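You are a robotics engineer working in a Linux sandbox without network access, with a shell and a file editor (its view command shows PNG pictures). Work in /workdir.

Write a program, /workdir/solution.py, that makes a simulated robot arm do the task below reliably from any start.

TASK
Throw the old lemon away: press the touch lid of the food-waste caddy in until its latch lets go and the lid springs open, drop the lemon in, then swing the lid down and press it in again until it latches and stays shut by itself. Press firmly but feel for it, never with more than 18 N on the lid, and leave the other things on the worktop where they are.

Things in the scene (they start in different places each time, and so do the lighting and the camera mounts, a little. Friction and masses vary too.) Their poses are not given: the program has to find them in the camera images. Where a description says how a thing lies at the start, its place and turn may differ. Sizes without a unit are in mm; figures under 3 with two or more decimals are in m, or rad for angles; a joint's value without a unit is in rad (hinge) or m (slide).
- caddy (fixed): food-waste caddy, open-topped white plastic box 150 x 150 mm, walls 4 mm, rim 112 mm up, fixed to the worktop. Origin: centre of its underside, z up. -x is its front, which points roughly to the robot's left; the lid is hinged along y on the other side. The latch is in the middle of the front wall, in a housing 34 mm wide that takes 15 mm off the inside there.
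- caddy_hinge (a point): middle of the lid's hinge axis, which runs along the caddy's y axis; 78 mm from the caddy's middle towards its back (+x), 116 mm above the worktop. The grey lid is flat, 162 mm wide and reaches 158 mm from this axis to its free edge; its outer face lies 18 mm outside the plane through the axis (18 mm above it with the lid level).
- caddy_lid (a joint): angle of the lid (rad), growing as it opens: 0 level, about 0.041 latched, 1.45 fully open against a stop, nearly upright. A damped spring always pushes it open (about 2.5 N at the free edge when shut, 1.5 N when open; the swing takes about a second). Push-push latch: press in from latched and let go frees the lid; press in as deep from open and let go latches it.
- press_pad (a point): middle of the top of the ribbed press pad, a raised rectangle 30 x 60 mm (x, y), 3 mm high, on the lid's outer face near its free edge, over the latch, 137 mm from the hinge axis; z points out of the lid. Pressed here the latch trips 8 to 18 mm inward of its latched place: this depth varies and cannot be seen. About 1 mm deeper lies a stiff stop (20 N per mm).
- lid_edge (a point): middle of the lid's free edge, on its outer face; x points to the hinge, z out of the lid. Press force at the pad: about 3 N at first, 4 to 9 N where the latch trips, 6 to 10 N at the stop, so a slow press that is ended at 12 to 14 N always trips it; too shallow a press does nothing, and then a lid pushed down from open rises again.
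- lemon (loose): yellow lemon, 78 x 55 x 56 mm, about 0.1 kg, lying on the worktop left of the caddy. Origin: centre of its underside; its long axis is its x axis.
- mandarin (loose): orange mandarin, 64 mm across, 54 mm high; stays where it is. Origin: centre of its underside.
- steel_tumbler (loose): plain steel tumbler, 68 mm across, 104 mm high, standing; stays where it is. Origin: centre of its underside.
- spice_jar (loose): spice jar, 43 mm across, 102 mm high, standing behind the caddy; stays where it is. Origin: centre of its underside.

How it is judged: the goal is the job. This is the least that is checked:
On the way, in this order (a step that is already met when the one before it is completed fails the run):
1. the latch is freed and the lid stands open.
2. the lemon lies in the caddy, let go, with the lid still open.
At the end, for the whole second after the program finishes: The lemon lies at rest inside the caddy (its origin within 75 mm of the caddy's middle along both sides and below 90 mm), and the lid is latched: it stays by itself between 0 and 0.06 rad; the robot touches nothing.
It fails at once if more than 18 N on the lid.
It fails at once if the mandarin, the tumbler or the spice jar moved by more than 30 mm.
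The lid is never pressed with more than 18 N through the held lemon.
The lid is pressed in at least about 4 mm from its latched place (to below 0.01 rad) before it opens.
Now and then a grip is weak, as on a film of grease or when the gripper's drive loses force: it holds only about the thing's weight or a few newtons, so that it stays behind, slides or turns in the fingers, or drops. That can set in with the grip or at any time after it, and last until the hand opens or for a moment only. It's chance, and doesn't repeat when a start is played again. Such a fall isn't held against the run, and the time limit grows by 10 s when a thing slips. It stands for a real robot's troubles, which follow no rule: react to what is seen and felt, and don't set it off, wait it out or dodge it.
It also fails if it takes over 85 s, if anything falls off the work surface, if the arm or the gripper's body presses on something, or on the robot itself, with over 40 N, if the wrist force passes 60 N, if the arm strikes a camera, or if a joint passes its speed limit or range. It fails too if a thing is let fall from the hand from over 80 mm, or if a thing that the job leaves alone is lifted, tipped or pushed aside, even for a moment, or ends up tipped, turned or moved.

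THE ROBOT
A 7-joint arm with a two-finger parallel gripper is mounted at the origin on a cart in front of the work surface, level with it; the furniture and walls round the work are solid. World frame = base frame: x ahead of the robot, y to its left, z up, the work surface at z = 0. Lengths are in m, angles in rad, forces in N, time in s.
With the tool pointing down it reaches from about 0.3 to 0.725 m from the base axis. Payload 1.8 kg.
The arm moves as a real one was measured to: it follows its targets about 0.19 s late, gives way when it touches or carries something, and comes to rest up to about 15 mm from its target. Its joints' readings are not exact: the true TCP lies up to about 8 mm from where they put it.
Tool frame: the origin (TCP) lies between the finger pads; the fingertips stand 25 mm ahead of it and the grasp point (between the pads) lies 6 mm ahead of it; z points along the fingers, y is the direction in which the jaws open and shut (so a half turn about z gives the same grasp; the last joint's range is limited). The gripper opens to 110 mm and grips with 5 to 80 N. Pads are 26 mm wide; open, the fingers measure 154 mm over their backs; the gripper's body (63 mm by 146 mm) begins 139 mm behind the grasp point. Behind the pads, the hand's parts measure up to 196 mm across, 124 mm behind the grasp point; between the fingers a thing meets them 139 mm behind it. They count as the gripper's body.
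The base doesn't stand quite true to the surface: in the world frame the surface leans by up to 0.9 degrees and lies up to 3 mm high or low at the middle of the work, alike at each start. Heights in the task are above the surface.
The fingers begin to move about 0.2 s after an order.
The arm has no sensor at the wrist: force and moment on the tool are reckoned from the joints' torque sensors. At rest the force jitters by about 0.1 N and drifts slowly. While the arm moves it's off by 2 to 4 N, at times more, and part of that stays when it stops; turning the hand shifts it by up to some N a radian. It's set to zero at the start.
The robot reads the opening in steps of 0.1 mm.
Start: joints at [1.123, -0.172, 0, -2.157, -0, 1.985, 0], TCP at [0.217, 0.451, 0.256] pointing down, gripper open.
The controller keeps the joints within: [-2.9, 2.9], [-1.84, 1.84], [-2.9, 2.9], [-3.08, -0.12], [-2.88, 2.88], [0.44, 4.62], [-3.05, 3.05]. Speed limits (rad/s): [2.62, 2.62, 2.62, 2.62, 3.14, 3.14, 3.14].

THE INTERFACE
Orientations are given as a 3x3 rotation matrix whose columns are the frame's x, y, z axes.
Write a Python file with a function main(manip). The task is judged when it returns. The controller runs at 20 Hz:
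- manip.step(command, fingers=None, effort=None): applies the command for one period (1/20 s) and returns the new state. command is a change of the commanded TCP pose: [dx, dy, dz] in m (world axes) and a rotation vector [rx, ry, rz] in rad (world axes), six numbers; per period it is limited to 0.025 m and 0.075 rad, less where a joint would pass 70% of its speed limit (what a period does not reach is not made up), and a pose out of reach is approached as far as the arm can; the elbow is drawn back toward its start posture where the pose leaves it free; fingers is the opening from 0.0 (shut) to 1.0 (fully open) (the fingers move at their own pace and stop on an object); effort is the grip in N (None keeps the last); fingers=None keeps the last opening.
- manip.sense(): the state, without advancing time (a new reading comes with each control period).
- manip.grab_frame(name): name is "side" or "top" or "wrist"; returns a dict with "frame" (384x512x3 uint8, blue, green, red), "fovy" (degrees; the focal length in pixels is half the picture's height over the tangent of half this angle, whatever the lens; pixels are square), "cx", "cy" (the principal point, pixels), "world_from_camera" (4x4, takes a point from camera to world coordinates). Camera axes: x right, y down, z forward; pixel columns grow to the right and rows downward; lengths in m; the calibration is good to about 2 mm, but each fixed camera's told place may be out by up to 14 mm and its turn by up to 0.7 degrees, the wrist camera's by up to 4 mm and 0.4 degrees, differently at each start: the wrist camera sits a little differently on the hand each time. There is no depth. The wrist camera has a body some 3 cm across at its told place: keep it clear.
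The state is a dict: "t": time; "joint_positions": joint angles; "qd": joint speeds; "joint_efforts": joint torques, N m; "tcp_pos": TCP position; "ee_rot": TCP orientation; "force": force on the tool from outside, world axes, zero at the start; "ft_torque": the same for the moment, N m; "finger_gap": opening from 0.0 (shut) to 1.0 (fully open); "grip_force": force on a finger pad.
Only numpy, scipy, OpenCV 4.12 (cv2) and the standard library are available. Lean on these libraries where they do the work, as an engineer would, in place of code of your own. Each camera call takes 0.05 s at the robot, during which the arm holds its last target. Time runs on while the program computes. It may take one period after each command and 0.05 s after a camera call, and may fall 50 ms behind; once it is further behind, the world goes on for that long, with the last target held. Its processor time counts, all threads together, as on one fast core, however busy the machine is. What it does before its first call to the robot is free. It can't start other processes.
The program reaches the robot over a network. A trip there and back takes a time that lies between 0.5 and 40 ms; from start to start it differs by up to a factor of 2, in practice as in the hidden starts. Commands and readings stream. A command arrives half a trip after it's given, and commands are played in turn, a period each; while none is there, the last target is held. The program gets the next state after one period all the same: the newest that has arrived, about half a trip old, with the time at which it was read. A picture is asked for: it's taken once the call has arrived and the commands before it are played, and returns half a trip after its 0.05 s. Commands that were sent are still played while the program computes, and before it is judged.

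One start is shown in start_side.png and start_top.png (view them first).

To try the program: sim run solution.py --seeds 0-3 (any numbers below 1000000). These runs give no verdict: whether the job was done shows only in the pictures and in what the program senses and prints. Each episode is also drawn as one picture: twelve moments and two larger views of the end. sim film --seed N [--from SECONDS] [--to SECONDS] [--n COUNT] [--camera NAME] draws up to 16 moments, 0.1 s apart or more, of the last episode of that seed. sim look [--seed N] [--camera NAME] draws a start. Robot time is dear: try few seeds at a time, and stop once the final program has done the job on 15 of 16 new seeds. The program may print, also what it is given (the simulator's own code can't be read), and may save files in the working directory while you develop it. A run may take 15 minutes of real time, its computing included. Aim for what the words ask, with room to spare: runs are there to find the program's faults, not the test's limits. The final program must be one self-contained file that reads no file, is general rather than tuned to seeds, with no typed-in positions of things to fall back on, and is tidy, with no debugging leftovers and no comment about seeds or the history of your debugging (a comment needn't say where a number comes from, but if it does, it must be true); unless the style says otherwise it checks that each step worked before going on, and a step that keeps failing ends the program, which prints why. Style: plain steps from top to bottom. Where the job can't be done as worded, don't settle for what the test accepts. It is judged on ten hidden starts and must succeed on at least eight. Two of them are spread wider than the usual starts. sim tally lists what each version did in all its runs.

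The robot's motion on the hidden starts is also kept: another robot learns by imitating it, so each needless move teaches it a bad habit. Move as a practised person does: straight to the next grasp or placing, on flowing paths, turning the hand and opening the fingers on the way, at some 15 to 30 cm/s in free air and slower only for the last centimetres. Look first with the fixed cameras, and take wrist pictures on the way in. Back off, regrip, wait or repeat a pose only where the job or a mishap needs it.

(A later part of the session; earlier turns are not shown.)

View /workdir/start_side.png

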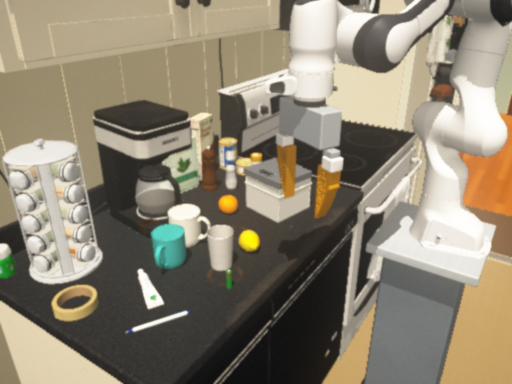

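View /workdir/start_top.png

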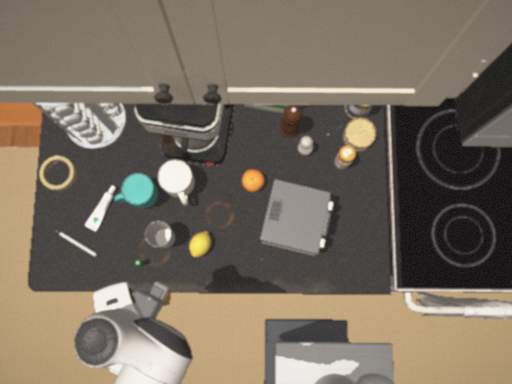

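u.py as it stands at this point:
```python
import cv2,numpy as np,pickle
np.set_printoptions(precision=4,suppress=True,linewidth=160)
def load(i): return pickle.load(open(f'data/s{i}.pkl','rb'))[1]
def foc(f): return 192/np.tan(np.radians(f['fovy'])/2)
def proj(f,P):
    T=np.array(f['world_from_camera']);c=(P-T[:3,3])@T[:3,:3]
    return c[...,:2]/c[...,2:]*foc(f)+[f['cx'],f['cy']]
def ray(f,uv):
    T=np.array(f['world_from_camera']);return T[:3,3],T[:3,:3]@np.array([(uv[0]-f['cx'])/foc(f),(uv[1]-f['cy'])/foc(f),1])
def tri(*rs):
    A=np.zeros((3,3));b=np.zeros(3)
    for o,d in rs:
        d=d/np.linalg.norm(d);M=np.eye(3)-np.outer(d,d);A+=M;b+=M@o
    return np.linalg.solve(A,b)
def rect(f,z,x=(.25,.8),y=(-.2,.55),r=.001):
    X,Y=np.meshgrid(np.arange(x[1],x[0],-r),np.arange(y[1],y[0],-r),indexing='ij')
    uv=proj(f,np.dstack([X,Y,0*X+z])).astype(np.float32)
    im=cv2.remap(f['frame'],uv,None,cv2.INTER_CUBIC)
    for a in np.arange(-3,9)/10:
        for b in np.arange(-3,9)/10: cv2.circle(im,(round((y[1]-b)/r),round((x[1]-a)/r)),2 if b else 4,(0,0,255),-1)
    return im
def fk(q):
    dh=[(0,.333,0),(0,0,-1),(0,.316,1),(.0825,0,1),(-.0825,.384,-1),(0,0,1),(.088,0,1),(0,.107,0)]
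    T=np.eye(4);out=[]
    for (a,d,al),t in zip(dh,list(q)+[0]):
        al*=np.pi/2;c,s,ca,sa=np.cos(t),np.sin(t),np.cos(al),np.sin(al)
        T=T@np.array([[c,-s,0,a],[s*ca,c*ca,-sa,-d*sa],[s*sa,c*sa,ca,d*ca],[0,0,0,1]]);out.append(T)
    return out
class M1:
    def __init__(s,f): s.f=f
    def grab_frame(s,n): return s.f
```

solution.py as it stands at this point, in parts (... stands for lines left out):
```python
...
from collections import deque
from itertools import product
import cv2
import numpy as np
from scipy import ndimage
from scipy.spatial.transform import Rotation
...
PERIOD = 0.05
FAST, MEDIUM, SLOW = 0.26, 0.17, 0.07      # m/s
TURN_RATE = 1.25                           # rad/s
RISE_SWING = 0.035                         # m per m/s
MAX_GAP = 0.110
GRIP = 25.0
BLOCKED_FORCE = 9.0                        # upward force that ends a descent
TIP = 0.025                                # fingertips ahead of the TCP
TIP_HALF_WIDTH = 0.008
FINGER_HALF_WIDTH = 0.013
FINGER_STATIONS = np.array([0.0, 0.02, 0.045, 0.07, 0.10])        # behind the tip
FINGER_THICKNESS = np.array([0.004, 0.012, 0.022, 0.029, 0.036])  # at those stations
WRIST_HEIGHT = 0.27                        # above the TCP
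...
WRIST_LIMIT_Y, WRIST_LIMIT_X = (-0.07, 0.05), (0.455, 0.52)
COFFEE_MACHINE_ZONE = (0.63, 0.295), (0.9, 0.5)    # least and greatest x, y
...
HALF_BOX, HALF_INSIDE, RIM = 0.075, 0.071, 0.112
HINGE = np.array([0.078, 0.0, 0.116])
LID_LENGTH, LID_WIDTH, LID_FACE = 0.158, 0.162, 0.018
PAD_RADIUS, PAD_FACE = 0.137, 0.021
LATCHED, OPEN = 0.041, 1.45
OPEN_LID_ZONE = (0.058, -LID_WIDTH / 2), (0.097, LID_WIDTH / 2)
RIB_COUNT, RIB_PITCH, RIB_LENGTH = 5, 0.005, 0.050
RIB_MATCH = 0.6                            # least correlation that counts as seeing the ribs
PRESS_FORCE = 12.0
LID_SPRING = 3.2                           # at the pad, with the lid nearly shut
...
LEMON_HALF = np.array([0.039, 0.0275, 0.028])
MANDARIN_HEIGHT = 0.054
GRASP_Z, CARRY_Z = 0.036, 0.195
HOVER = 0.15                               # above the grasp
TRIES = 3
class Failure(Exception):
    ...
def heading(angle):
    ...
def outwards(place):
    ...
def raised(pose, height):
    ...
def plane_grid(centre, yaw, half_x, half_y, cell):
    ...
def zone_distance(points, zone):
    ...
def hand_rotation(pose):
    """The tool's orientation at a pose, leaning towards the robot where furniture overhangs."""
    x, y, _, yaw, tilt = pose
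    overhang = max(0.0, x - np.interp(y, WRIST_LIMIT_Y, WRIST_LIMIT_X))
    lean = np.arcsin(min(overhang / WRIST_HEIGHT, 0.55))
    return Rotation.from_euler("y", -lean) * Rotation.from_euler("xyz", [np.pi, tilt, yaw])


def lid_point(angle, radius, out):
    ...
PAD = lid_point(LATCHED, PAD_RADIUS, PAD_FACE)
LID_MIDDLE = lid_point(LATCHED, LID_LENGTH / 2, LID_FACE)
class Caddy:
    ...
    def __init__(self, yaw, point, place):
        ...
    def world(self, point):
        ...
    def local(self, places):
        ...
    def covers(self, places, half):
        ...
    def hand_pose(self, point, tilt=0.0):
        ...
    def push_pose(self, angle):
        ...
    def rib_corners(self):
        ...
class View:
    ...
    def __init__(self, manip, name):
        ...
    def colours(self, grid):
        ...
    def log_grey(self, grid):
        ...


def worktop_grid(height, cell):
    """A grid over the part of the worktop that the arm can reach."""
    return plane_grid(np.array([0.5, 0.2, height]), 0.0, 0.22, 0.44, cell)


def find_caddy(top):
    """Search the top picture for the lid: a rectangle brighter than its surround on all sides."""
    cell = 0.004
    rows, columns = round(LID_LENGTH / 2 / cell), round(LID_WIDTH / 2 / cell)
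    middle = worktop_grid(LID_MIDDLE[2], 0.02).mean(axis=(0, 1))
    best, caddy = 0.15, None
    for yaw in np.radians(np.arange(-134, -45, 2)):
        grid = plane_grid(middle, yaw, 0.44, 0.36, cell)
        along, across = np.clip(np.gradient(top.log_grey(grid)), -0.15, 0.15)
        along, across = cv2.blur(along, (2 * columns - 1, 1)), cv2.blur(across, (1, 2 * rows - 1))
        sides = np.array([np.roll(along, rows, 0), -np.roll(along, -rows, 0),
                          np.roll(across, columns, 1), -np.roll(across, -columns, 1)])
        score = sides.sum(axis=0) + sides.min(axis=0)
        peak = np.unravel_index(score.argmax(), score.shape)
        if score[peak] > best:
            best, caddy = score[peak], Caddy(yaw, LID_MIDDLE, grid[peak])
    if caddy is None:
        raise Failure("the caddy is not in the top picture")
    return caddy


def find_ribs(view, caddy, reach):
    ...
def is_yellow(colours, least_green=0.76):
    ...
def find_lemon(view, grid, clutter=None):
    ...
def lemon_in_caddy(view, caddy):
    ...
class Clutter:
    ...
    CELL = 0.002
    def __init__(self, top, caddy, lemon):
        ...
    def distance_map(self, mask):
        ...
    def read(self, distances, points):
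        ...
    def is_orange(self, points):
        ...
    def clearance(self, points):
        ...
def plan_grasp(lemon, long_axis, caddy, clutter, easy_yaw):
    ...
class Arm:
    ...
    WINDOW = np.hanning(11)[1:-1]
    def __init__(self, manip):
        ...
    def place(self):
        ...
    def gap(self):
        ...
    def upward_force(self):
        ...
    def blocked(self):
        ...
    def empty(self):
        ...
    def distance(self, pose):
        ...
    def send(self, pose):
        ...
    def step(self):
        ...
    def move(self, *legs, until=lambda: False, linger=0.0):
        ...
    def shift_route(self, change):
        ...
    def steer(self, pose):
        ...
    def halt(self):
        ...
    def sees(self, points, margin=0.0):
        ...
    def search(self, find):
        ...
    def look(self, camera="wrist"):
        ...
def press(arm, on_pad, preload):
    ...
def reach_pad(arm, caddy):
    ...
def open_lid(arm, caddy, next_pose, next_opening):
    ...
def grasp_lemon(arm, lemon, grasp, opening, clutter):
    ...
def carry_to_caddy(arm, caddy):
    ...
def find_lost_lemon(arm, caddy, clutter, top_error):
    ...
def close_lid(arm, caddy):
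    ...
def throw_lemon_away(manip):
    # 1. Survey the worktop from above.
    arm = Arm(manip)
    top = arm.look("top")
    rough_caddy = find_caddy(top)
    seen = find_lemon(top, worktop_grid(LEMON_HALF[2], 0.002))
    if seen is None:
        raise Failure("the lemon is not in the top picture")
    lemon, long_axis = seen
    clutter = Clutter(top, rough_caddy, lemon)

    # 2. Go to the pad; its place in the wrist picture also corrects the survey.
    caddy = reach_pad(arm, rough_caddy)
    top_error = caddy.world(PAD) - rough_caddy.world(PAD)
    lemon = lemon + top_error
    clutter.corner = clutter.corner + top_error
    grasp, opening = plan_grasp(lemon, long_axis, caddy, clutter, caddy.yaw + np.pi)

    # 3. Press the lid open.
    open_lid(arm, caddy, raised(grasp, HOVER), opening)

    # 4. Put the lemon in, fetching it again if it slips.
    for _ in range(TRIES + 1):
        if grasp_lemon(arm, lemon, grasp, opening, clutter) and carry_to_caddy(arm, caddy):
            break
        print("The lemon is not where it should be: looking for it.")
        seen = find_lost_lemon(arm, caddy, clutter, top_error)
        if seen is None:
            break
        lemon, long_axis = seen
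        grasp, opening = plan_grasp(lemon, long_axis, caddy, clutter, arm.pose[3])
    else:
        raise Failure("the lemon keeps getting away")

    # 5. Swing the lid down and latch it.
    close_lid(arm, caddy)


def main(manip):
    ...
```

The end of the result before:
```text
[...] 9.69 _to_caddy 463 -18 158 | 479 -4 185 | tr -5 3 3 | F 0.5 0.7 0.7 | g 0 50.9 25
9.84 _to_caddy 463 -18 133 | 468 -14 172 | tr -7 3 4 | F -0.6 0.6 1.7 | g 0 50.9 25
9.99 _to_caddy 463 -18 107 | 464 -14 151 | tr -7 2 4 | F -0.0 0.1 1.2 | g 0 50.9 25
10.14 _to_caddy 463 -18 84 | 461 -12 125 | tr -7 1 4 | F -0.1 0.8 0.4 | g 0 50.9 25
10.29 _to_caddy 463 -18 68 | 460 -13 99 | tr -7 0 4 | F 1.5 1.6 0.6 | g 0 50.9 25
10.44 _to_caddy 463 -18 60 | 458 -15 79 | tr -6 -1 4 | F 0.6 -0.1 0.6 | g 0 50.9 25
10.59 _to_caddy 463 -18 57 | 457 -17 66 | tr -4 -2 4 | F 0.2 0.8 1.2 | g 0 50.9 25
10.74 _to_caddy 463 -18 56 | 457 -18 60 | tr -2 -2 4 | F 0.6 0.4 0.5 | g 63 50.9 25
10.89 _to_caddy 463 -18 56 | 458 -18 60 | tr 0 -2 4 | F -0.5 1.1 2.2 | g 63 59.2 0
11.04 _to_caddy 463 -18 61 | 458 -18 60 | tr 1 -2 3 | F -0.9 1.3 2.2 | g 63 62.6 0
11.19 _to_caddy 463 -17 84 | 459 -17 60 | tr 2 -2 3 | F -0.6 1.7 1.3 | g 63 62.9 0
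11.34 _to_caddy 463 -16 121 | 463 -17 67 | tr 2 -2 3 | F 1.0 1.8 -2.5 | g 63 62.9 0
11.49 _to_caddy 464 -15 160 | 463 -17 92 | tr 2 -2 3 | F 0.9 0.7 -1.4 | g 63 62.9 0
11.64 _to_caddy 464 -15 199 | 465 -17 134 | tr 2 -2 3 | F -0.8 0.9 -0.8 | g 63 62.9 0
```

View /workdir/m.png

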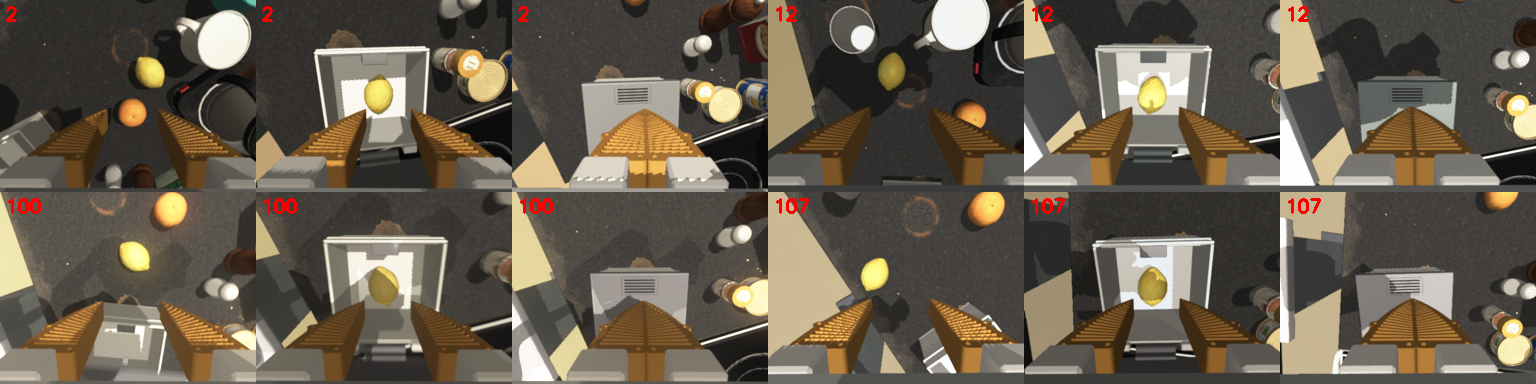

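```bash
cd /workdir; python3 - <<'E'
s=open('solution.py').read()
a='''    x, y, _, yaw, tilt = pose
    overhang = max(0.0, x - np.interp(y, WRIST_LIMIT_Y, WRIST_LIMIT_X))
'''
if a in s:
    s=s.replace(a,'''    x, y, z, yaw, tilt = pose
    bulge = np.interp(z, [0.2, 0.28], [0.0, 0.02])    # high up, the wrist's widest part is level with the furniture
    overhang = max(0.0, x + bulge - np.interp(y, WRIST_LIMIT_Y, WRIST_LIMIT_X))
''')
open('solution.py','w').write(s)
E
cat solution.py; awk 'length>120' solution.py
python3 - <<'E'
from u import *
src=open('solution.py').read().replace("        peak = np.unravel","        L.append((score,grid))\n        peak = np.unravel");Q={};exec(src,Q)
o=[]
for i in range(20):
    Q['L']=[];c=Q['find_caddy'](Q['View'](M1(load(i)['top']),''))
    o.append((max(s.max() for s,g in Q['L']),max(s[~c.covers(g,.04)].max() for s,g in Q['L'])))
print(np.array(o).T.round(2))
E
```

```text
"""Throw the lemon away: open the caddy's touch lid, drop the lemon in, latch the lid again.

A hand pose is (x, y, z, yaw, tilt): the TCP's place, the heading of the hand's camera side,
and how far the wrist is tipped towards that side.
"""
from collections import deque
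from itertools import product

import cv2
import numpy as np
from scipy import ndimage
from scipy.spatial.transform import Rotation

# Robot
PERIOD = 0.05
FAST, MEDIUM, SLOW = 0.26, 0.17, 0.07      # m/s
TURN_RATE = 1.25                           # rad/s
RISE_SWING = 0.035                         # m per m/s
MAX_GAP = 0.110
GRIP = 25.0
BLOCKED_FORCE = 9.0                        # upward force that ends a descent
TIP = 0.025                                # fingertips ahead of the TCP
TIP_HALF_WIDTH = 0.008
FINGER_HALF_WIDTH = 0.013
FINGER_STATIONS = np.array([0.0, 0.02, 0.045, 0.07, 0.10])        # behind the tip
FINGER_THICKNESS = np.array([0.004, 0.012, 0.022, 0.029, 0.036])  # at those stations
WRIST_HEIGHT = 0.27                        # above the TCP

# Fixed furniture to keep clear of
# The wrist stays behind this x, given along y, to clear the microwave and the wall cabinets.
WRIST_LIMIT_Y, WRIST_LIMIT_X = (-0.07, 0.05), (0.455, 0.52)
COFFEE_MACHINE_ZONE = (0.63, 0.295), (0.9, 0.5)    # least and greatest x, y

# Caddy, in its own frame
HALF_BOX, HALF_INSIDE, RIM = 0.075, 0.071, 0.112
HINGE = np.array([0.078, 0.0, 0.116])
LID_LENGTH, LID_WIDTH, LID_FACE = 0.158, 0.162, 0.018
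PAD_RADIUS, PAD_FACE = 0.137, 0.021
LATCHED, OPEN = 0.041, 1.45
OPEN_LID_ZONE = (0.058, -LID_WIDTH / 2), (0.097, LID_WIDTH / 2)
RIB_COUNT, RIB_PITCH, RIB_LENGTH = 5, 0.005, 0.050
RIB_MATCH = 0.6                            # least correlation that counts as seeing the ribs
PRESS_FORCE = 12.0
LID_SPRING = 3.2                           # at the pad, with the lid nearly shut

# Fruit
LEMON_HALF = np.array([0.039, 0.0275, 0.028])
MANDARIN_HEIGHT = 0.054
GRASP_Z, CARRY_Z = 0.036, 0.195
HOVER = 0.15                               # above the grasp
TRIES = 3


class Failure(Exception):
    """A step of the job could not be done."""


# ---------------------------------------------------------------- geometry

def heading(angle):
    return np.array([np.cos(angle), np.sin(angle), 0.0])


def outwards(place):
    """The level direction away from the robot's base."""
    return heading(np.arctan2(place[1], place[0]))


def raised(pose, height):
    return pose + np.array([0.0, 0.0, height, 0.0, 0.0])


def plane_grid(centre, yaw, half_x, half_y, cell):
    """Points of a level grid round centre; its first index runs along the heading yaw."""
    x, y = (cell * np.arange(-round(half / cell), round(half / cell) + 1) for half in (half_x, half_y))
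    return centre + x[:, None, None] * heading(yaw) + y[None, :, None] * heading(yaw + np.pi / 2)


def zone_distance(points, zone):
    """The least level distance of the points from a rectangle, negative inside it."""
    return np.maximum(zone[0] - points[:, :2], points[:, :2] - zone[1]).max(axis=1).min()


def hand_rotation(pose):
    """The tool's orientation at a pose, leaning towards the robot where furniture overhangs."""
    x, y, z, yaw, tilt = pose
    bulge = np.interp(z, [0.2, 0.28], [0.0, 0.02])    # high up, the wrist's widest part is level with the furniture
    overhang = max(0.0, x + bulge - np.interp(y, WRIST_LIMIT_Y, WRIST_LIMIT_X))
    lean = np.arcsin(min(overhang / WRIST_HEIGHT, 0.55))
    return Rotation.from_euler("y", -lean) * Rotation.from_euler("xyz", [np.pi, tilt, yaw])


def lid_point(angle, radius, out):
    """A point on the lid's middle line, in the caddy's frame."""
    cos, sin = np.cos(angle), np.sin(angle)
    return HINGE + radius * np.array([-cos, 0.0, sin]) + out * np.array([sin, 0.0, cos])


PAD = lid_point(LATCHED, PAD_RADIUS, PAD_FACE)
LID_MIDDLE = lid_point(LATCHED, LID_LENGTH / 2, LID_FACE)


class Caddy:
    """The caddy's frame, from its yaw and the world place of one of its points."""

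    def __init__(self, yaw, point, place):
        self.yaw = yaw
        self.axes = Rotation.from_euler("z", yaw).as_matrix()
        self.origin = place - self.axes @ point

    def world(self, point):
        return self.origin + self.axes @ point

    def local(self, places):
        return (places - self.origin) @ self.axes

    def covers(self, places, half):
        return np.abs(self.local(places)[..., :2]).max(axis=-1) < half

    def hand_pose(self, point, tilt=0.0):
        """TCP at a point of the caddy's frame, jaws along the hinge, camera to the front."""
        return np.r_[self.world(point), self.yaw + np.pi, tilt]

    def push_pose(self, angle):
        """The hand's pose with its shut fingertips on the pad, for a lid angle."""
        radius = PAD_RADIUS + np.interp(angle, [0.4, OPEN], [TIP_HALF_WIDTH, -0.005])
        return self.hand_pose(lid_point(angle, radius, PAD_FACE) + [TIP_HALF_WIDTH, 0.0, TIP])

    def rib_corners(self):
        return np.array([self.world(PAD + [x, y, 0.0]) for x in (-0.012, 0.012) for y in (-0.025, 0.025)])


# ---------------------------------------------------------------- seeing

class View:
    """One picture with its calibration."""

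    def __init__(self, manip, name):
        shot = manip.grab_frame(name)
        self.image = shot["frame"]
        self.focal = self.image.shape[0] / 2 / np.tan(np.radians(shot["fovy"]) / 2)
        self.centre = np.array([shot["cx"], shot["cy"]])
        world_from_camera = np.asarray(shot["world_from_camera"])
        self.axes, self.eye = world_from_camera[:3, :3], world_from_camera[:3, 3]

    def colours(self, grid):
        """The picture resampled on a level grid of world points."""
        steps = np.array([grid[0, 1] - grid[0, 0], grid[1, 0] - grid[0, 0], grid[0, 0] - self.eye])
        lens = np.array([[self.focal, 0, self.centre[0]], [0, self.focal, self.centre[1]], [0, 0, 1]])
        return cv2.warpPerspective(self.image, lens @ self.axes.T @ steps.T, grid.shape[1::-1],
                                   flags=cv2.INTER_LINEAR | cv2.WARP_INVERSE_MAP).astype(np.float32)

    def log_grey(self, grid):
        return np.log(cv2.cvtColor(self.colours(grid), cv2.COLOR_BGR2GRAY) + 8.0)


def worktop_grid(height, cell):
    """A grid over the part of the worktop that the arm can reach."""
    return plane_grid(np.array([0.5, 0.2, height]), 0.0, 0.22, 0.44, cell)


def find_caddy(top):
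    """Search the top picture for the lid: a rectangle brighter than its surround on all sides."""
    cell = 0.004
    rows, columns = round(LID_LENGTH / 2 / cell), round(LID_WIDTH / 2 / cell)
    middle = worktop_grid(LID_MIDDLE[2], 0.02).mean(axis=(0, 1))
    best, caddy = 0.15, None
    for yaw in np.radians(np.arange(-134, -45, 2)):
        grid = plane_grid(middle, yaw, 0.44, 0.36, cell)
        along, across = np.clip(np.gradient(top.log_grey(grid)), -0.15, 0.15)
        along, across = cv2.blur(along, (2 * columns - 1, 1)), cv2.blur(across, (1, 2 * rows - 1))
        sides = np.array([np.roll(along, rows, 0), -np.roll(along, -rows, 0),
                          np.roll(across, columns, 1), -np.roll(across, -columns, 1)])
        score = sides.sum(axis=0) + sides.min(axis=0)
        peak = np.unravel_index(score.argmax(), score.shape)
        if score[peak] > best:
            best, caddy = score[peak], Caddy(yaw, LID_MIDDLE, grid[peak])
    if caddy is None:
        raise Failure("the caddy is not in the top picture")
    return caddy


def find_ribs(view, caddy, reach):
    """The caddy as placed by the ribs of its latched lid, or None if they are not within reach."""
    cell = 0.001
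    x, y, _ = np.moveaxis(plane_grid(np.zeros(3), 0.0, 0.016, 0.030, cell), -1, 0)
    ribbed = (np.abs(x) < RIB_COUNT * RIB_PITCH / 2) & (np.abs(y) < RIB_LENGTH / 2)
    template = (ribbed * -np.cos(2 * np.pi * x / RIB_PITCH)).astype(np.float32)
    best, found = RIB_MATCH, None
    for yaw in caddy.yaw + np.radians(np.arange(-5, 6)):
        grid = plane_grid(caddy.world(PAD), yaw, 0.016 + reach, 0.030 + reach, cell)
        grey = view.log_grey(grid)
        ripple = np.clip(grey - cv2.blur(grey, (1, round(RIB_PITCH / cell))), -0.2, 0.2)
        _, score, _, (column, row) = cv2.minMaxLoc(cv2.matchTemplate(ripple, template, cv2.TM_CCOEFF_NORMED))
        if score > best:
            place = grid[row + template.shape[0] // 2, column + template.shape[1] // 2]
            best, found = score, Caddy(yaw, PAD, place)
    return found


def is_yellow(colours, least_green=0.76):
    blue, green, red = cv2.split(colours)
    return (green > least_green * red) & (green < 1.15 * red) & (blue < 0.66 * green) & (green > 45)


def find_lemon(view, grid, clutter=None):
    """Centre and long-axis heading of the most lemon-like yellow patch on the grid, or None."""
    cell = np.linalg.norm(grid[1, 0] - grid[0, 0])
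    colours = view.colours(grid)
    if clutter:
        colours[clutter.is_orange(grid)] = 0    # in bright light the mandarin looks yellow too
    outlines = []
    for least_green in (0.73, 0.79, 0.85):      # the light's tint varies
        mask = cv2.morphologyEx(is_yellow(colours, least_green).astype(np.uint8), cv2.MORPH_OPEN, np.ones((3, 3)))
        outlines += cv2.findContours(mask, cv2.RETR_EXTERNAL, cv2.CHAIN_APPROX_SIMPLE)[0]
    best, found = 0.4, None
    for outline in outlines:
        cut_off = outline.min() == 0 or np.any(outline[:, 0, ::-1] + 1 == grid.shape[:2])
        if cut_off or cv2.contourArea(outline) * cell ** 2 < 0.0016:
            continue
        patch = grid[cv2.fillConvexPoly(np.zeros(grid.shape[:2], np.uint8), cv2.convexHull(outline), 1) > 0]
        centre = patch.mean(axis=0)
        # A slanting view stretches the outline by the lemon's height.
        stretch = LEMON_HALF[2] * (centre - view.eye)[:2] / (centre - view.eye)[2]
        squares, axes = np.linalg.eigh(4 * np.cov(patch[:, :2].T) - np.outer(stretch, stretch))
        misfit = np.abs(np.sqrt(np.abs(squares[::-1])) / LEMON_HALF[:2] - 1).sum()
        if misfit < best:
            best, found = misfit, (centre, np.arctan2(axes[1, 1], axes[0, 1]))
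    return found


def lemon_in_caddy(view, caddy):
    cell = 0.002
    grid = plane_grid(caddy.world([0.0, 0.0, LEMON_HALF[2]]), caddy.yaw, HALF_INSIDE, HALF_INSIDE, cell)
    mask = cv2.erode(is_yellow(view.colours(grid)).astype(np.uint8), np.ones((5, 5)))
    return mask.sum() * cell ** 2 > 0.0003


class Clutter:
    """Everything on the worktop but the lemon, as distance maps made from the top picture."""
    CELL = 0.002

    def __init__(self, top, caddy, lemon):
        grid = worktop_grid(0.05, self.CELL)
        colours = cv2.GaussianBlur(top.colours(grid), (3, 3), 0)
        blue, _, red = cv2.split(colours / np.median(colours[::4, ::4], axis=(0, 1)))
        near_lemon = np.linalg.norm((grid - lemon)[..., :2], axis=-1) < 0.05
        others = cv2.dilate((is_yellow(colours) & near_lemon).astype(np.uint8), np.ones((7, 7))) == 0
        others[:round(0.03 / self.CELL)] = False    # the floor shows along the grid's near edge
        orange = (red > 1.9) & (red > 1.8 * blue) & others
        bright = (blue > 1.25) & others & ~ndimage.binary_dilation(orange, iterations=3)
        bright = cv2.morphologyEx(bright.astype(np.uint8), cv2.MORPH_CLOSE, np.ones((5, 5)))
        tall = caddy.covers(grid, HALF_BOX + 0.005).astype(np.uint8)
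        for outline in cv2.findContours(bright, cv2.RETR_EXTERNAL, cv2.CHAIN_APPROX_SIMPLE)[0]:
            # Specks are crumbs; the tumbler may show only in patches, so small things get their hull.
            radius = cv2.minEnclosingCircle(outline)[1] * self.CELL
            if radius > 0.005:
                cv2.fillPoly(tall, [cv2.convexHull(outline) if radius < 0.06 else outline], 1)
        self.corner = grid[0, 0]
        self.to_tall, self.to_orange = self.distance_map(tall), self.distance_map(orange)

    def distance_map(self, mask):
        """Distance to the mask, negative inside it."""
        outside, inside = (cv2.distanceTransform(side.astype(np.uint8), cv2.DIST_L2, 5)
                           for side in (mask == 0, mask > 0))
        return self.CELL * (outside - inside)

    def read(self, distances, points):
        cells = np.moveaxis((points - self.corner)[..., :2] / self.CELL, -1, 0)
        return ndimage.map_coordinates(distances, cells, order=1, mode="nearest")

    def is_orange(self, points):
        return self.read(self.to_orange, points) < 0.002

    def clearance(self, points):
        to_mandarin = np.maximum(self.read(self.to_orange, points), points[:, 2] - MANDARIN_HEIGHT)
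        return min(self.read(self.to_tall, points).min(), to_mandarin.min())


def plan_grasp(lemon, long_axis, caddy, clutter, easy_yaw):
    """Hand pose and opening: across the lemon's waist, turned as far as the neighbours demand."""
    options = []
    for yaw, slack in product(np.radians(np.arange(-10, 171, 5)), (0.022, 0.012)):
        skew = yaw - long_axis
        gap = 2 * np.hypot(LEMON_HALF[0] * np.sin(skew), LEMON_HALF[1] * np.cos(skew)) + slack
        pose = np.r_[lemon[:2], GRASP_Z, yaw, 0.0]
        fingers = [(x, side * (gap / 2 + thickness), TIP - station)
                   for station, thickness in zip(FINGER_STATIONS, FINGER_THICKNESS)
                   for x in (-FINGER_HALF_WIDTH, 0.0, FINGER_HALF_WIDTH) for side in (-1, 1)]
        body = [(x, side * (gap / 2 + 0.043), -0.118) for x in (-0.032, 0.032) for side in (-1, 1)]
        camera = [(0.09, 0.0, -0.195)]
        hand = pose[:3] + hand_rotation(pose).apply(fingers + body + camera)
        pose[2] += max(0.0, 0.006 - hand[:, 2].min())
        room = min(clutter.clearance(hand[:len(fingers)]), zone_distance(hand, COFFEE_MACHINE_ZONE),
                   zone_distance(caddy.local(hand), OPEN_LID_ZONE))
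        cost = 0.012 * np.sin(skew) ** 2 + 0.002 * abs(yaw - easy_yaw) - 0.4 * slack - min(room, 0.02)
        if room > -0.005:    # seen aslant, the neighbours look a little larger than they are
            options.append((cost, pose, gap))
    if not options:
        raise Failure("there is no room for the fingers round the lemon")
    return min(options, key=lambda option: option[0])[1:]


# ---------------------------------------------------------------- moving

class Arm:
    """Streams a route of (pose, speed) legs through a smoothing window, so that the legs blend."""
    WINDOW = np.hanning(11)[1:-1]

    def __init__(self, manip):
        self.manip = manip
        wrist = View(manip, "wrist")
        self.state = manip.sense()
        axes = self.state["ee_rot"]
        self.eye, self.eye_axes = axes.T @ (wrist.eye - self.place), axes.T @ wrist.axes
        self.sent_place, self.sent_rotation = self.place.copy(), Rotation.from_matrix(axes)
        self.pose = np.r_[self.place, np.arctan2(axes[1, 0], axes[0, 0]), 0.0]
        self.leads = deque([self.pose] * len(self.WINDOW), len(self.WINDOW))
        self.trail = deque([self.pose[:3]] * 9, 9)
        self.route = deque()
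        self.trim = np.zeros(3)
        self.touching = False
        self.opening = MAX_GAP

    @property
    def place(self):
        return np.asarray(self.state["tcp_pos"])

    @property
    def gap(self):
        return self.state["finger_gap"] * MAX_GAP

    @property
    def upward_force(self):
        return self.state["force"][2]

    @property
    def blocked(self):
        return self.upward_force > BLOCKED_FORCE

    @property
    def empty(self):
        """Whether the fingers have closed further than the lemon would let them."""
        return self.gap < 1.3 * LEMON_HALF[1]

    def distance(self, pose):
        return np.linalg.norm(pose[:3] - self.place)

    def send(self, pose):
        """Command a pose for one period; in free air, trim out the arm's drift off its path."""
        self.pose = pose
        self.trail.append(pose[:3])
        if not self.touching:
            trail = np.array(self.trail)
            misses = np.linspace(trail[:-1], trail[1:], 12).reshape(-1, 3) - self.place
            miss = misses[np.linalg.norm(misses, axis=1).argmin()]
            gain = np.interp(np.linalg.norm(trail[-1] - trail[-2]) / PERIOD, [SLOW, MEDIUM, FAST], [0.1, 0.06, 0.005])
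            self.trim = np.clip(self.trim + gain * miss, -0.02, 0.02)
        # The arm swings outwards as it rises and inwards as it sinks.
        swing = RISE_SWING * (self.trail[-1][2] - self.trail[-2][2]) / PERIOD * outwards(pose)
        shift = pose[:3] + self.trim - swing - self.sent_place
        turn = (hand_rotation(pose) * self.sent_rotation.inv()).as_rotvec()
        shift /= max(1.0, np.linalg.norm(shift) / 0.024)
        turn /= max(1.0, np.linalg.norm(turn) / 0.074)
        self.sent_place += shift
        self.sent_rotation = Rotation.from_rotvec(turn) * self.sent_rotation
        self.state = self.manip.step(np.r_[shift, turn], fingers=min(self.opening / MAX_GAP, 1.0), effort=GRIP)

    def step(self):
        """Go on along the route for one period."""
        lead, time_left = self.leads[-1], PERIOD
        while self.route and time_left > 0:
            goal, speed = self.route[0]
            way = goal - lead
            needed = max(np.linalg.norm(way[:3]) / speed, np.linalg.norm(way[3:]) / TURN_RATE)
            lead = self.route.popleft()[0] if needed <= time_left else lead + way * time_left / needed
            time_left -= needed
        self.leads.append(lead)
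        self.send(np.average(self.leads, axis=0, weights=self.WINDOW))

    def move(self, *legs, until=lambda: False, linger=0.0):
        """Add legs and follow the route; True as soon as `until` holds, False at the route's end.

        The hand is still under way at the route's end; `linger` gives it that long to arrive.
        """
        self.route.extend(legs)
        while not until():
            if not self.route:
                if linger <= 0:
                    return False
                linger -= PERIOD
            self.step()
        return True

    def shift_route(self, change):
        self.route = deque((goal + change, speed) for goal, speed in self.route)

    def steer(self, pose):
        """Drop the route and command a pose at once, unsmoothed."""
        self.route.clear()
        self.leads.extend([pose] * len(self.WINDOW))
        self.send(pose)

    def halt(self):
        self.steer(np.r_[self.place, self.pose[3:]])

    def sees(self, points, margin=0.0):
        """Whether the points lie in the wrist picture, beyond the fingertips or between the fingers."""
        rays = (points - self.place) @ self.state["ee_rot"] - self.eye
        right, down, ahead = (rays @ self.eye_axes).T
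        in_picture = (np.abs(right) < 0.55 * ahead) & (down > -0.52 * ahead) & (down < 0.38 * ahead)
        x, y, _ = (self.eye + rays * (TIP - self.eye[2]) / rays[:, 2:]).T
        return bool(np.all(in_picture & ((x > FINGER_HALF_WIDTH + margin) | (np.abs(y) < self.gap / 2 - margin))))

    def search(self, find):
        """What `find` makes of a wrist picture; if nothing, it gets a few more along the way."""
        for _ in range(TRIES + 1):
            found = find(self.look())
            if found:
                return found
            for _ in range(4):
                self.step()
        return None

    def look(self, camera="wrist"):
        return View(self.manip, camera)


# ---------------------------------------------------------------- the steps

def press(arm, on_pad, preload):
    """Press straight down, ever slower as the force grows, until the lid is on its stop.

    The force reading is zeroed on the last stretch above the latched pad, where it is `preload`.
    """
    readings = deque([arm.upward_force], 8)
    while True:
        if arm.place[2] > on_pad[2] + 0.007:
            readings.append(arm.upward_force)
        else:
            arm.touching = True
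        force = arm.upward_force - np.median(readings) + preload
        if force >= PRESS_FORCE:
            return
        if arm.pose[2] < on_pad[2] - 0.075:
            raise Failure("the lid's stop is not felt")
        speed = np.clip(0.004 * (PRESS_FORCE + 1.5 - force), 0.008, 0.045)
        # Under load the arm gives way outwards, which would drag the fingertips over the pad.
        way = [0.0, 0.0, -1.0] - (0.3 * outwards(arm.place) if force > LID_SPRING + 1 else np.zeros(3))
        arm.steer(arm.pose + np.r_[way * speed * PERIOD, 0.0, 0.0])


def reach_pad(arm, caddy):
    """Head for the pad, and return the caddy as the wrist camera places it on the way in."""
    above = caddy.hand_pose(PAD + [-0.035, 0.0, TIP + 0.07])
    arm.move((above, FAST), (raised(caddy.push_pose(LATCHED), 0.045), MEDIUM),
             until=lambda: arm.sees(caddy.rib_corners(), margin=0.008), linger=0.6)
    seen = arm.search(lambda view: find_ribs(view, caddy, reach=0.045))
    if seen is None:
        raise Failure("the wrist camera does not find the press pad")
    arm.shift_route(seen.push_pose(LATCHED) - caddy.push_pose(LATCHED))
    return seen


def open_lid(arm, caddy, next_pose, next_opening):
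    """Press the pad, slip off the lid's free edge, and see the lid rise while moving on."""
    on_pad = caddy.push_pose(LATCHED)
    clear = caddy.hand_pose(PAD + [-0.065, 0.0, TIP + 0.04])
    for _ in range(TRIES):
        arm.opening = 0.0
        arm.move((raised(on_pad, 0.03), MEDIUM), (raised(on_pad, 0.006), SLOW))
        press(arm, on_pad, preload=0.0)
        arm.move((raised(on_pad, 0.02), MEDIUM))
        arm.move((clear, MEDIUM), until=lambda: arm.pose[2] > on_pad[2] + 0.01)
        arm.opening = next_opening
        arm.move((next_pose, FAST), until=lambda: arm.distance(on_pad) > 0.045 and arm.sees(caddy.rib_corners()))
        arm.route.clear()
        arm.touching = False
        if not find_ribs(arm.look(), caddy, reach=0.003):
            return
    raise Failure("the latch does not let go")


def grasp_lemon(arm, lemon, grasp, opening, clutter):
    """Go to the lemon, correcting by a wrist picture on the way, and grip it. True if it is held."""
    outline = lemon + np.array([1.1 * LEMON_HALF[0] * heading(angle) for angle in np.arange(8) * np.pi / 4])
    arm.opening = opening
    arm.move((raised(grasp, HOVER), FAST), (raised(grasp, 0.08), MEDIUM), linger=0.3,
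             until=lambda: np.linalg.norm((arm.place - lemon)[:2]) < 0.07 and arm.sees(outline))
    seen = arm.search(lambda view: find_lemon(view, plane_grid(lemon, 0.0, 0.075, 0.075, 0.001), clutter))
    if seen is None:
        return False
    change = np.r_[seen[0] - lemon, 0.0, 0.0]
    arm.shift_route(change)
    grasp = grasp + change

    arm.move((raised(grasp, 0.025), MEDIUM), (grasp, SLOW),
             until=lambda: arm.distance(grasp) < 0.009 or arm.blocked, linger=0.8)
    if arm.blocked:
        arm.halt()
    if arm.distance(grasp) > 0.015:
        return False
    arm.opening = 0.0
    arm.move(until=lambda: arm.gap < opening - 0.015 and arm.state["grip_force"] > 0.5, linger=0.6)
    return not arm.empty


def carry_to_caddy(arm, caddy):
    """Lower the lemon into the caddy as far as the fingers fit, and let go. True if it lies inside."""
    tilt = 0.13    # keeps the gripper's body off the open lid
    if arm.move((raised(arm.pose, CARRY_Z - arm.pose[2]), FAST), until=lambda: arm.empty):
        return False

    opening = arm.gap + 0.012
    depth = np.interp(HALF_INSIDE - 0.008 - opening / 2, FINGER_THICKNESS, FINGER_STATIONS)
    drop = caddy.hand_pose([0.002, 0.0, RIM], tilt)
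    drop[:3] += hand_rotation(drop).apply([0.0, 0.0, np.clip(depth, 0.045, 0.085) - TIP])
    arm.move((raised(drop, CARRY_Z - drop[2]), FAST), (raised(drop, 0.02), MEDIUM), (drop, SLOW),
             until=lambda: arm.empty or arm.distance(drop) < 0.012 or arm.blocked, linger=0.8)
    if arm.empty:
        return False
    if arm.blocked:
        arm.halt()
    if arm.distance(drop) > 0.025:
        raise Failure("the way into the caddy is blocked")

    arm.opening = opening
    arm.move(until=lambda: arm.gap > opening - 0.009, linger=0.6)
    arm.move((caddy.hand_pose([0.005, 0.0, 0.25], tilt), FAST), until=lambda: arm.place[2] > RIM + TIP)
    return lemon_in_caddy(arm.look(), caddy)


def find_lost_lemon(arm, caddy, clutter, top_error):
    """After a mishap, rise and find where the lemon comes to rest. None if that is in the caddy."""
    arm.route.clear()
    lookout = raised(arm.leads[-1], CARRY_Z - arm.leads[-1][2])
    arm.move((lookout, FAST), until=lambda: arm.place[2] > RIM + TIP, linger=0.6)
    arm.opening = max(arm.opening, 2 * LEMON_HALF[0])
    arm.move(until=lambda: arm.gap > arm.opening - 0.01, linger=0.5)
    grid = worktop_grid(LEMON_HALF[2], 0.002)
    for pose in (lookout, caddy.hand_pose([0.01, 0.0, 0.26], 0.1), caddy.hand_pose([-0.3, -0.08, 0.26])):
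        arm.move((pose, FAST), until=lambda: arm.distance(pose) < 0.03, linger=0.5)
        before = None
        for _ in range(20):
            wrist = arm.look()
            if caddy.covers(arm.place, 0.04) and lemon_in_caddy(wrist, caddy):
                return None
            seen = find_lemon(wrist, grid, clutter)
            if seen is None:
                top = arm.look("top")
                top.eye = top.eye + top_error
                seen = find_lemon(top, grid, clutter)
                if seen is None and lemon_in_caddy(top, caddy):
                    return None
            if seen is None:
                break
            if caddy.covers(seen[0], HALF_BOX):
                return None
            if before is not None and np.linalg.norm(seen[0] - before) < 0.002:
                return seen
            before = seen[0]
            arm.move(linger=0.2)
    raise Failure("the lemon is lost from sight")


def close_lid(arm, caddy):
    """Reach over the lid, swing it down, press it home, and see that it stays when the hand lifts."""
    on_pad = caddy.push_pose(LATCHED)
    over_edge = lid_point(OPEN, LID_LENGTH, LID_FACE) + [0.0, 0.0, TIP]
    ajar = 0.45
    arm.opening = 0.0
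    arm.move((caddy.hand_pose(over_edge + [-0.062, 0.0, 0.005], 0.13), FAST),
             (caddy.hand_pose(over_edge + [-0.035, 0.0, 0.028], 0.12), FAST),
             (caddy.hand_pose(over_edge + [0.015, 0.0, 0.028], 0.08), MEDIUM),
             (caddy.hand_pose(over_edge + [0.036, 0.0, 0.005], 0.05), MEDIUM),
             (caddy.hand_pose(over_edge + [0.032, 0.0, -0.024], 0.02), MEDIUM))
    arm.touching = True
    start = OPEN
    for _ in range(TRIES):
        arm.move(*[(caddy.push_pose(angle), MEDIUM) for angle in np.linspace(start, 0.3, 12)],
                 (raised(on_pad, 0.025), SLOW), (raised(on_pad, 0.006), SLOW))
        press(arm, on_pad, preload=LID_SPRING)
        arm.move((raised(on_pad, 0.015), MEDIUM), (caddy.push_pose(ajar), MEDIUM),
                 until=lambda: arm.distance(caddy.push_pose(ajar)) < 0.008, linger=0.6)
        if arm.search(lambda view: find_ribs(view, caddy, reach=0.008)):
            return
        start = ajar
    raise Failure("the lid does not stay latched")


def throw_lemon_away(manip):
    # 1. Survey the worktop from above.
    arm = Arm(manip)
    top = arm.look("top")
    rough_caddy = find_caddy(top)
    seen = find_lemon(top, worktop_grid(LEMON_HALF[2], 0.002))
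    if seen is None:
        raise Failure("the lemon is not in the top picture")
    lemon, long_axis = seen
    clutter = Clutter(top, rough_caddy, lemon)

    # 2. Go to the pad; its place in the wrist picture also corrects the survey.
    caddy = reach_pad(arm, rough_caddy)
    top_error = caddy.world(PAD) - rough_caddy.world(PAD)
    lemon = lemon + top_error
    clutter.corner = clutter.corner + top_error
    grasp, opening = plan_grasp(lemon, long_axis, caddy, clutter, caddy.yaw + np.pi)

    # 3. Press the lid open.
    open_lid(arm, caddy, raised(grasp, HOVER), opening)

    # 4. Put the lemon in, fetching it again if it slips.
    for _ in range(TRIES + 1):
        if grasp_lemon(arm, lemon, grasp, opening, clutter) and carry_to_caddy(arm, caddy):
            break
        print("The lemon is not where it should be: looking for it.")
        seen = find_lost_lemon(arm, caddy, clutter, top_error)
        if seen is None:
            break
        lemon, long_axis = seen
        grasp, opening = plan_grasp(lemon, long_axis, caddy, clutter, arm.pose[3])
    else:
        raise Failure("the lemon keeps getting away")

    # 5. Swing the lid down and latch it.
    close_lid(arm, caddy)


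def main(manip):
    cv2.setNumThreads(1)
    try:
        throw_lemon_away(manip)
        print("Done: the lemon is in the caddy and the lid is latched.")
    except Failure as failure:
        print(f"Stopped: {failure}.")
[[0.57 0.66 0.67 0.7  0.68 0.72 0.7  0.67 0.7  0.72 0.7  0.66 0.7  0.6  0.68 0.71 0.71 0.69 0.68 0.71]
 [0.29 0.34 0.32 0.33 0.33 0.4  0.35 0.37 0.31 0.33 0.4  0.31 0.34 0.31 0.29 0.34 0.3  0.33 0.33 0.32]]
```

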